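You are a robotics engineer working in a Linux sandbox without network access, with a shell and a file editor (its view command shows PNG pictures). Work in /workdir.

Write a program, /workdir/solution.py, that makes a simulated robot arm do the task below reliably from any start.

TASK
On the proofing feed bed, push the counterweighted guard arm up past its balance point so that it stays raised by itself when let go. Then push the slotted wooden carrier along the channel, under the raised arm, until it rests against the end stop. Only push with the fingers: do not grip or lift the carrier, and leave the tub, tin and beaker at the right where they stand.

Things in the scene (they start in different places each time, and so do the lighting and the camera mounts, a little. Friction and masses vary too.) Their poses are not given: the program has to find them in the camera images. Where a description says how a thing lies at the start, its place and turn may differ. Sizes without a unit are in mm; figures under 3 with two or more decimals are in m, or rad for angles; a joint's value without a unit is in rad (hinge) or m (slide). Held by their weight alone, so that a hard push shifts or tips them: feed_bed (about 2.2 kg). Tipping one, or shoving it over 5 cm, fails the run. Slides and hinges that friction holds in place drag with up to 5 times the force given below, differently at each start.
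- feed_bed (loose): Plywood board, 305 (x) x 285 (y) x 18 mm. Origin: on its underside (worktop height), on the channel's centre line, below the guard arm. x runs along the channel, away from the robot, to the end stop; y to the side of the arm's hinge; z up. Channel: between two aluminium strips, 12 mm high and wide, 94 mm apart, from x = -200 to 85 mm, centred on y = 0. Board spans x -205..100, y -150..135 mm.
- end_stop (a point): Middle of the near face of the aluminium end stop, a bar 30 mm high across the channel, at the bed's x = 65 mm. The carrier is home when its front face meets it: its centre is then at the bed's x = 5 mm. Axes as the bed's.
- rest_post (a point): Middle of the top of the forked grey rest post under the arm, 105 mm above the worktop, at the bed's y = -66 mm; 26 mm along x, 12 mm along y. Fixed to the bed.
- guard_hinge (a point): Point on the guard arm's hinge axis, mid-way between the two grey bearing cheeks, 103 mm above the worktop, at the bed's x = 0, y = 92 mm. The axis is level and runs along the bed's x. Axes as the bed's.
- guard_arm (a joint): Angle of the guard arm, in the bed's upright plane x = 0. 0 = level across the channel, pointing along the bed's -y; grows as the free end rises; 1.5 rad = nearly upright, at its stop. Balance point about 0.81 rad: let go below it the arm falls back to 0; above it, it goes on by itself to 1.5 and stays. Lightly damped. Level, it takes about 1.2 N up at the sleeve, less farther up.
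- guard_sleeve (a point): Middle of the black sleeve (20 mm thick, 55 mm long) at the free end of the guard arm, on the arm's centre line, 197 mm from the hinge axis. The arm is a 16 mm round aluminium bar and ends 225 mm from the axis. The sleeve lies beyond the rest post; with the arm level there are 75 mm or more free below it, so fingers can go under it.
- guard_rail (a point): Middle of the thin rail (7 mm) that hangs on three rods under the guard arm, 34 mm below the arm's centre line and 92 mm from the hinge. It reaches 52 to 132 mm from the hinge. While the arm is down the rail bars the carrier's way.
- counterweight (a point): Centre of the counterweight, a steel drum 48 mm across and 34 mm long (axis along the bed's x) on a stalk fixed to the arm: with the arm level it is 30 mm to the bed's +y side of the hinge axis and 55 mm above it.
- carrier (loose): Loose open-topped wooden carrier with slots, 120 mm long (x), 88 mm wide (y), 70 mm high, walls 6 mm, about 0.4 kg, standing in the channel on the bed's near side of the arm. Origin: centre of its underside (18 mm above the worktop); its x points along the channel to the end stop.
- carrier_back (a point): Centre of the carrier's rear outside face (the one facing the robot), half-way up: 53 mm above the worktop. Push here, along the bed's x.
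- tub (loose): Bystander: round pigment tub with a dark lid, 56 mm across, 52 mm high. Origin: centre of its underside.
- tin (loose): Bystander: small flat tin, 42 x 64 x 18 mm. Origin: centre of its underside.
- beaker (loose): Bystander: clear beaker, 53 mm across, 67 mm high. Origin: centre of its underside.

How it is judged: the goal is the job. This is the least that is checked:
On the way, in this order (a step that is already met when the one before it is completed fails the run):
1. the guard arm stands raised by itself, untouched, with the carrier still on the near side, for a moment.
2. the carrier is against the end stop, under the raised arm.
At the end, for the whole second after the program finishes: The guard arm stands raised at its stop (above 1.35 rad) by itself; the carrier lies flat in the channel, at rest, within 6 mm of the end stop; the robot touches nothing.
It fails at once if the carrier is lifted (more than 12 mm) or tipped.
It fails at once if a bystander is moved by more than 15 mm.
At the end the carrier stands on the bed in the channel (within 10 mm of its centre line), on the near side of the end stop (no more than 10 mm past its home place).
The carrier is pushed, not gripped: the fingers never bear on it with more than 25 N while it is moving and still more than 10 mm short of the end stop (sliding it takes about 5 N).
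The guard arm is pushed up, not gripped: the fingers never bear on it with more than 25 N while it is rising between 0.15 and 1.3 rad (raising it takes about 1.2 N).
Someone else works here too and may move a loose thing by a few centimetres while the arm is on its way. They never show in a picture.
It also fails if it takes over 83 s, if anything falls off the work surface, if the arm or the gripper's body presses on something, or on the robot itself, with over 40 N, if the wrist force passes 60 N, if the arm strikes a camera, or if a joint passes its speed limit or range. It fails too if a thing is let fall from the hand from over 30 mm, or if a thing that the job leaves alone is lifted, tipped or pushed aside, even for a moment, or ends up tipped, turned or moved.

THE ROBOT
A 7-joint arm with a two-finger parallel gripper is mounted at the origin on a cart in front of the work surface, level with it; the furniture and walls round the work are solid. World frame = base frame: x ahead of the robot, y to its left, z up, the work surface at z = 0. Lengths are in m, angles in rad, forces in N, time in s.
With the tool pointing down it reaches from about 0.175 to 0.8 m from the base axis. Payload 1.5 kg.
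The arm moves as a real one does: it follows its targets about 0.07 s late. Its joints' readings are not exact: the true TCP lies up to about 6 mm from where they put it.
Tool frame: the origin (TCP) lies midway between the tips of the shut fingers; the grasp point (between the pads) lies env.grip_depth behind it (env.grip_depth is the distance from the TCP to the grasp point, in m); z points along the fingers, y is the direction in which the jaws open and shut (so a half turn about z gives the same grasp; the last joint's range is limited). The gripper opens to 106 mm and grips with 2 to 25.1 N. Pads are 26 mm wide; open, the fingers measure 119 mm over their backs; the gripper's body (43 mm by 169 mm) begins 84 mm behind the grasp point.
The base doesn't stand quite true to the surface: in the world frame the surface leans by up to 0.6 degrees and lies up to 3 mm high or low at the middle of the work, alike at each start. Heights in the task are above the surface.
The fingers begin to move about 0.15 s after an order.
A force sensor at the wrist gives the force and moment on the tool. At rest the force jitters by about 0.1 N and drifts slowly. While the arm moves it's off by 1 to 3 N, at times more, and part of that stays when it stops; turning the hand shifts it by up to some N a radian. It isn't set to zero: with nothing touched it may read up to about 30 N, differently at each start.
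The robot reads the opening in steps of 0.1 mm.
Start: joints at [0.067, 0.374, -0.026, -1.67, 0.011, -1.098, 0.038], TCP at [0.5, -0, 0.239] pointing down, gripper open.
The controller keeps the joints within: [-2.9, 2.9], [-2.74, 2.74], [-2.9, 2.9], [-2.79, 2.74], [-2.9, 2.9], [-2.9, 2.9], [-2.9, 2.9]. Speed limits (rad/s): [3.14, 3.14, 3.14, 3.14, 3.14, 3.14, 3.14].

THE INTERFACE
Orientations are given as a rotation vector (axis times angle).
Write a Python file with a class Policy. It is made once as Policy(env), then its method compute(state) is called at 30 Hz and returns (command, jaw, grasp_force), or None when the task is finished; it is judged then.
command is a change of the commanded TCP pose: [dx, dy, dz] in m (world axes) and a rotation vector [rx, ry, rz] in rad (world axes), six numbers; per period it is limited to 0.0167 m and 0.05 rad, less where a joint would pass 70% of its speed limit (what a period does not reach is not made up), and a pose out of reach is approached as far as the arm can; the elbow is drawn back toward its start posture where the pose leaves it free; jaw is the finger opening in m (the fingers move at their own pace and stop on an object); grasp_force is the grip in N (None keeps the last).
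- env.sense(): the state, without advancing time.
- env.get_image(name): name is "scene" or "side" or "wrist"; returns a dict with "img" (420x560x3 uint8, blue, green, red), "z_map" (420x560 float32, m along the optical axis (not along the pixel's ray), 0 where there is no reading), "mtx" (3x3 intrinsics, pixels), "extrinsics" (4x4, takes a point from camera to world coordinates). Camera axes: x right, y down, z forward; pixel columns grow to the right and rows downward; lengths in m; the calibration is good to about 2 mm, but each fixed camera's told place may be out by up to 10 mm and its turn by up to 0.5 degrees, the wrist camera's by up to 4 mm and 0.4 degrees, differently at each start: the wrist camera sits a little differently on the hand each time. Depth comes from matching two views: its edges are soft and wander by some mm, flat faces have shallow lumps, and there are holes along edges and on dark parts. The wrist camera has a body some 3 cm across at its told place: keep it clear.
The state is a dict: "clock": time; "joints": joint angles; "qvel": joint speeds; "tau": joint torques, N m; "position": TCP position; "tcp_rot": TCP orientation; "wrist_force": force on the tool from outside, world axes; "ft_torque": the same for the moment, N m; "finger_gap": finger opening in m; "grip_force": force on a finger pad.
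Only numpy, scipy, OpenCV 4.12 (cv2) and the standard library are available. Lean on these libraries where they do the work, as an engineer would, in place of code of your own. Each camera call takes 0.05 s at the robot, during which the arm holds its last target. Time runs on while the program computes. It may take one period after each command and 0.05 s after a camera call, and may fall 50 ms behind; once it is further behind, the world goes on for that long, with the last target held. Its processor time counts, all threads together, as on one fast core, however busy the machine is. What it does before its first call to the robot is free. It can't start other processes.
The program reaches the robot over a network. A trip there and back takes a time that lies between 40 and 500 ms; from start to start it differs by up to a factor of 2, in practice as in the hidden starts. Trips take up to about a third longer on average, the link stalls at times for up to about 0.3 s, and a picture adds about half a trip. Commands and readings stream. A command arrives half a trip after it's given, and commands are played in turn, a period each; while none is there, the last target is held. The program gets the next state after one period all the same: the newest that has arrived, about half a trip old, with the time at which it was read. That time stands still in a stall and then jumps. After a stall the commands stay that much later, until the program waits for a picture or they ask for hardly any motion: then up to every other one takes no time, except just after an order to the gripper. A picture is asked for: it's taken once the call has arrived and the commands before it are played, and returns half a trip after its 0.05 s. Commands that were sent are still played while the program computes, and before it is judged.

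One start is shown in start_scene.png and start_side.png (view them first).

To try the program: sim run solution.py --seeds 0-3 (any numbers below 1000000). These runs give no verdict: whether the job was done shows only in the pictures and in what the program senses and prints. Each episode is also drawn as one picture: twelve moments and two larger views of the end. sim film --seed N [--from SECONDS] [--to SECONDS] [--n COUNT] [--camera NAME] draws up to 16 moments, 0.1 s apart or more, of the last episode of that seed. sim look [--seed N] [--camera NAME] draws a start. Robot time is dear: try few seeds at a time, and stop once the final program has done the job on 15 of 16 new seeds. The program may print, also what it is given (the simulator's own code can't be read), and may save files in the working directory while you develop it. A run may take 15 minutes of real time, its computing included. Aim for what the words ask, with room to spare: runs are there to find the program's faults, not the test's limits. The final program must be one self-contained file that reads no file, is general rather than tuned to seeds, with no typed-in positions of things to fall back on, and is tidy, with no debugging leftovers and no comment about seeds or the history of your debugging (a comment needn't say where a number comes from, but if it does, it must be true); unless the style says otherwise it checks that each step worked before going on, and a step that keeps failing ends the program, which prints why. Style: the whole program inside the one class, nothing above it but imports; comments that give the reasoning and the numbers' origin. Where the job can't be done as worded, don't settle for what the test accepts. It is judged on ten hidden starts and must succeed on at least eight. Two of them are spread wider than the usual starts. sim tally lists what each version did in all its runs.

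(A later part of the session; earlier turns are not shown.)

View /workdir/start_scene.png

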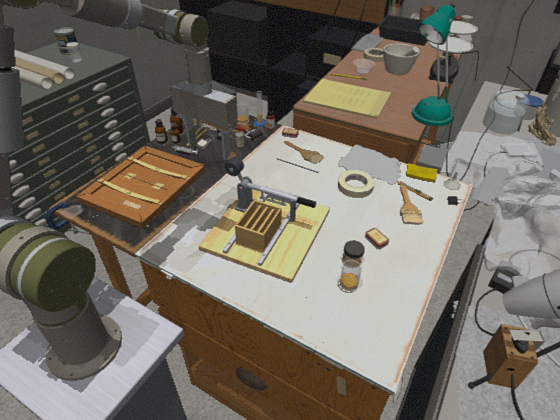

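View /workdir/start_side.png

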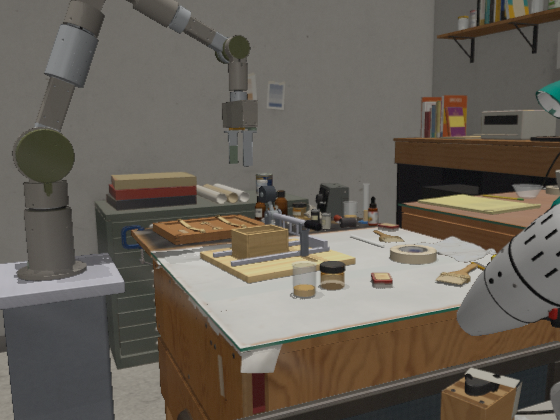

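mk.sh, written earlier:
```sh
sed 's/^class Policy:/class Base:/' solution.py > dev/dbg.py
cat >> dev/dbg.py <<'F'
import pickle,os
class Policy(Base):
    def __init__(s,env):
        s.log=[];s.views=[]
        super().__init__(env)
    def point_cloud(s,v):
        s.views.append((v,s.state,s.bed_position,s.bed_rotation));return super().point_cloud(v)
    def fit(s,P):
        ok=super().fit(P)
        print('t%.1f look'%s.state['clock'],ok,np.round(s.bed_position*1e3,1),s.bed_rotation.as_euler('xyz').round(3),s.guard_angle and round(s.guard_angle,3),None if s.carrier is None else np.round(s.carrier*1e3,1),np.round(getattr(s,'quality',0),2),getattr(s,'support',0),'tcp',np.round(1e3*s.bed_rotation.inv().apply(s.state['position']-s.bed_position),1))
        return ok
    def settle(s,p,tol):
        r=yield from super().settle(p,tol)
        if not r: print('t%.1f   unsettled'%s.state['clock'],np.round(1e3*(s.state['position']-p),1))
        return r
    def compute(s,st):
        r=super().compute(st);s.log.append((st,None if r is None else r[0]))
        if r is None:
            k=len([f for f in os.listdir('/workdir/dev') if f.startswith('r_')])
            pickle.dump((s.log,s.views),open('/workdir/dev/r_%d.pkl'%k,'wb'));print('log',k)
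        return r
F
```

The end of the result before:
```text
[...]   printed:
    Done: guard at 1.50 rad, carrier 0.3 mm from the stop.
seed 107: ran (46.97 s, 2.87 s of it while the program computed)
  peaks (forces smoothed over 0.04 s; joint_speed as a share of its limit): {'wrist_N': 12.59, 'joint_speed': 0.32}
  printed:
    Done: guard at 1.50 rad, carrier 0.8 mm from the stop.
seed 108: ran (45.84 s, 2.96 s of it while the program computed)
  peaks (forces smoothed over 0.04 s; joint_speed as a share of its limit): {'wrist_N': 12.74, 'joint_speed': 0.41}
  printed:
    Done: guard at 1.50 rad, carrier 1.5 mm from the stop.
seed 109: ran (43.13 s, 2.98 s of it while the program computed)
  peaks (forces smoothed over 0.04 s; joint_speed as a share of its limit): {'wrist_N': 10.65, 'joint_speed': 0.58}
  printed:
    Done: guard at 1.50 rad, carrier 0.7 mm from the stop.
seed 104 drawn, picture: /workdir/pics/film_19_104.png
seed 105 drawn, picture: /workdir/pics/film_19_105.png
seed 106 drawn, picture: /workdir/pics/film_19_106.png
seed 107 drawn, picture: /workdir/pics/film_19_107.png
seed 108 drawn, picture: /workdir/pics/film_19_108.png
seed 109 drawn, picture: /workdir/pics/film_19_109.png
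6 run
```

```bash
cd /workdir; sim run solution.py --seeds 110-115; sh dev/mk.sh; sed 's/^class Policy(Base):/class Dbg(Base):/' dev/dbg.py > dev/inj.py; cat >> dev/inj.py <<'E'
class Policy(Dbg):
    def survey(s):
        yield from super().survey(); s.bed_position=s.bed_position+[0.03,-0.025,0]
    def inspect(s):
        yield from super().inspect()
        if not hasattr(s,'once'): s.once=1; s.carrier=s.carrier+[0.03,0,0]
    def creep(s,*a):
        if not hasattr(s,'once2'): s.once2=1; return
        yield from super().creep(*a)
E
sim run dev/inj.py --seeds 7; sim tally
```

```text
seed 110: ran (47.48 s, 3.02 s of it while the program computed)
  peaks (forces smoothed over 0.04 s; joint_speed as a share of its limit): {'wrist_N': 11.67, 'joint_speed': 0.58}
  printed:
    Done: guard at 1.50 rad, carrier 1.1 mm from the stop.
seed 111: ran (44.47 s, 2.83 s of it while the program computed)
  peaks (forces smoothed over 0.04 s; joint_speed as a share of its limit): {'wrist_N': 10.94, 'joint_speed': 0.33}
  printed:
    Done: guard at 1.51 rad, carrier 0.3 mm from the stop.
seed 112: ran (52.99 s, 3.19 s of it while the program computed)
  peaks (forces smoothed over 0.04 s; joint_speed as a share of its limit): {'wrist_N': 11.45, 'joint_speed': 0.7}
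  printed:
    Done: guard at 1.51 rad, carrier 0.2 mm from the stop.
seed 113: ran (43.22 s, 3.1 s of it while the program computed)
  peaks (forces smoothed over 0.04 s; joint_speed as a share of its limit): {'wrist_N': 11.12, 'joint_speed': 0.43}
  printed:
    Done: guard at 1.50 rad, carrier 0.7 mm from the stop.
seed 114: ran (44.67 s, 2.67 s of it while the program computed)
  peaks (forces smoothed over 0.04 s; joint_speed as a share of its limit): {'wrist_N': 11.46, 'joint_speed': 0.3}
  printed:
    Done: guard at 1.50 rad, carrier 0.8 mm from the stop.
seed 115: ran (45.4 s, 2.79 s of it while the program computed)
  peaks (forces smoothed over 0.04 s; joint_speed as a share of its limit): {'wrist_N': 11.35, 'joint_speed': 0.52}
  printed:
    Done: guard at 1.50 rad, carrier 0.7 mm from the stop.
seed 110 drawn, picture: /workdir/pics/film_25_110.png
seed 111 drawn, picture: /workdir/pics/film_25_111.png
seed 112 drawn, picture: /workdir/pics/film_25_112.png
seed 113 drawn, picture: /workdir/pics/film_25_113.png
seed 114 drawn, picture: /workdir/pics/film_25_114.png
seed 115 drawn, picture: /workdir/pics/film_25_115.png
6 run
seed 7: ran (61.88 s, 4.86 s of it while the program computed)
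  peaks (forces smoothed over 0.04 s; joint_speed as a share of its limit): {'wrist_N': 10.96, 'joint_speed': 0.65}
  printed:
    t1.6 look True [617.6  -7.6  -5.5] [-0.009  0.012 -0.122] -0.004 [-97.   -1.    5.2] tcp [-92.4  -6.5 363. ]
    t5.9 look True [615.8  -7.8  -6.4] [-0.01   0.016 -0.126] -0.0 [-97.4   0.6   8.6] tcp [ -52.1 -159.5  152.3]
    Lining up again: the work has moved by 41 mm.
    t8.6 look True [615.6  -8.1  -6.7] [-0.01   0.016 -0.124] 0.001 [-97.4   0.8   7.4] tcp [ -87.4 -138.2  151.6]
    t12.1 look True [615.6  -8.2  -6.4] [-0.012  0.017 -0.128] -0.0 [-97.4   0.4  11.7] tcp [ -39.5 -121.5  102.2]
    t27.0 look True [618.   -9.1  -4.2] [-0.011  0.011 -0.125] 1.502 [-97.    1.6  16.5] tcp [-160.9    1.3  208.1]
    t28.8 look True [619.   -8.4  -4.6] [-0.01   0.012 -0.119] 1.48 [-97.9   1.3   0.8] tcp [-179.9    0.4  125. ]
    Lining up again: the work has moved by 30 mm.
    t30.0 look True [619.1  -8.   -4.6] [-0.011  0.011 -0.12 ] None [-97.8   0.8   3.4] tcp [-210.    -0.5  125.5]
    t33.4 look True [616.5 -10.8  -3.9] [-0.01   0.009 -0.135] None [-95.3   2.4  18.4] tcp [-207.7   -0.5   42.3]
    t42.6 look True [618.9  -8.4  -4.3] [-0.011  0.011 -0.118] 1.497 [ -9.   -1.  -13.7] tcp [-162.1   -0.   210. ]
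    The carrier is still 14 mm from the stop.
    t44.6 look True [618.2  -8.4  -4.4] [-0.009  0.013 -0.123] 1.501 [-8.3 -0.4 -5.9] tcp [-120.6    0.2  124.7]
    t47.5 look True [610.7  -8.   -3.8] [-0.009  0.011 -0.126] None [-0.5 -0.1 -6.4] tcp [-112.6   -0.    42.8]
    t60.0 look True [618.7  -8.9  -4.3] [-0.011  0.012 -0.118] 1.497 [ 4.3  0.1 -6.7] tcp [-168.     0.4  210.1]
    Done: guard at 1.50 rad, carrier 0.7 mm from the stop.
    log 4
seed 7 drawn, picture: /workdir/pics/film_26_7.png
1 run
version 1, dev/grab.py: 5 runs, on seeds 0-4; peak wrist force 0 N, highest fall 0 mm, largest shift of a thing to be left alone 0 mm
version 2, dev/dbg.py: 1 runs, on seeds 1; peak wrist force 12 N, highest fall 0 mm, largest shift of a thing to be left alone 0 mm
version 3, dev/dbg.py: 3 runs, on seeds 0,5-6; peak wrist force 12 N, highest fall 0 mm, largest shift of a thing to be left alone 0 mm
version 4, solution.py as it stands: 16 runs, on seeds 100-115; peak wrist force 13 N, highest fall 0 mm, largest shift of a thing to be left alone 0 mm
version 5, dev/inj.py: 1 runs, on seeds 7; peak wrist force 11 N, highest fall 0 mm, largest shift of a thing to be left alone 0 mm
```

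```bash
cd /workdir; python3 - <<'E'
import cv2,glob,numpy as np
T=[]
for s in range(100,116):
    im=cv2.imread(glob.glob(f'pics/film_*_{s}.png')[0])
    t=np.hstack([im[675:935,130:430],im[775:1035,820:1040]]).copy();cv2.putText(t,str(s),(305,20),0,.6,(0,255,255),2);T.append(t)
cv2.imwrite('dev/a.png',np.vstack([np.hstack(T[i:i+4]) for i in range(0,16,4)]))
E
```

View /workdir/dev/a.png

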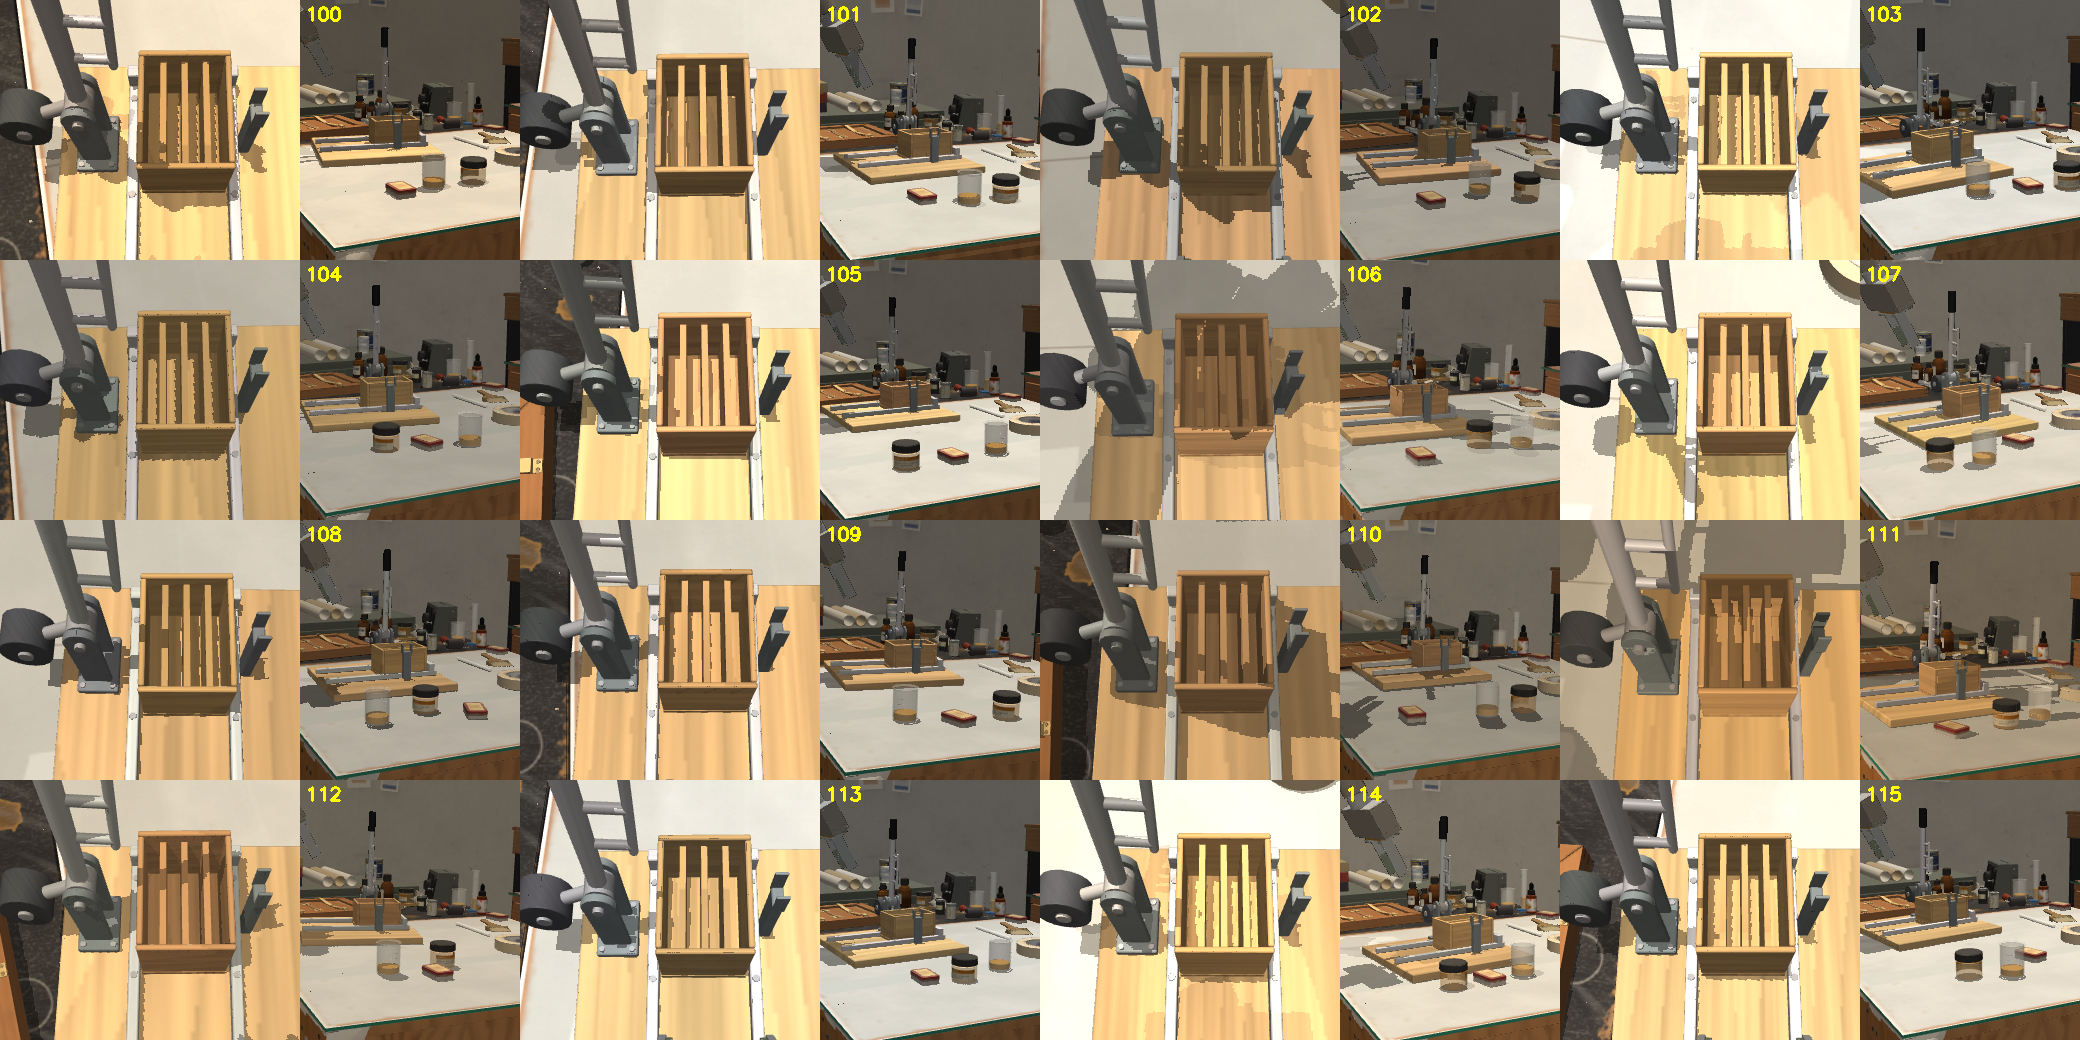

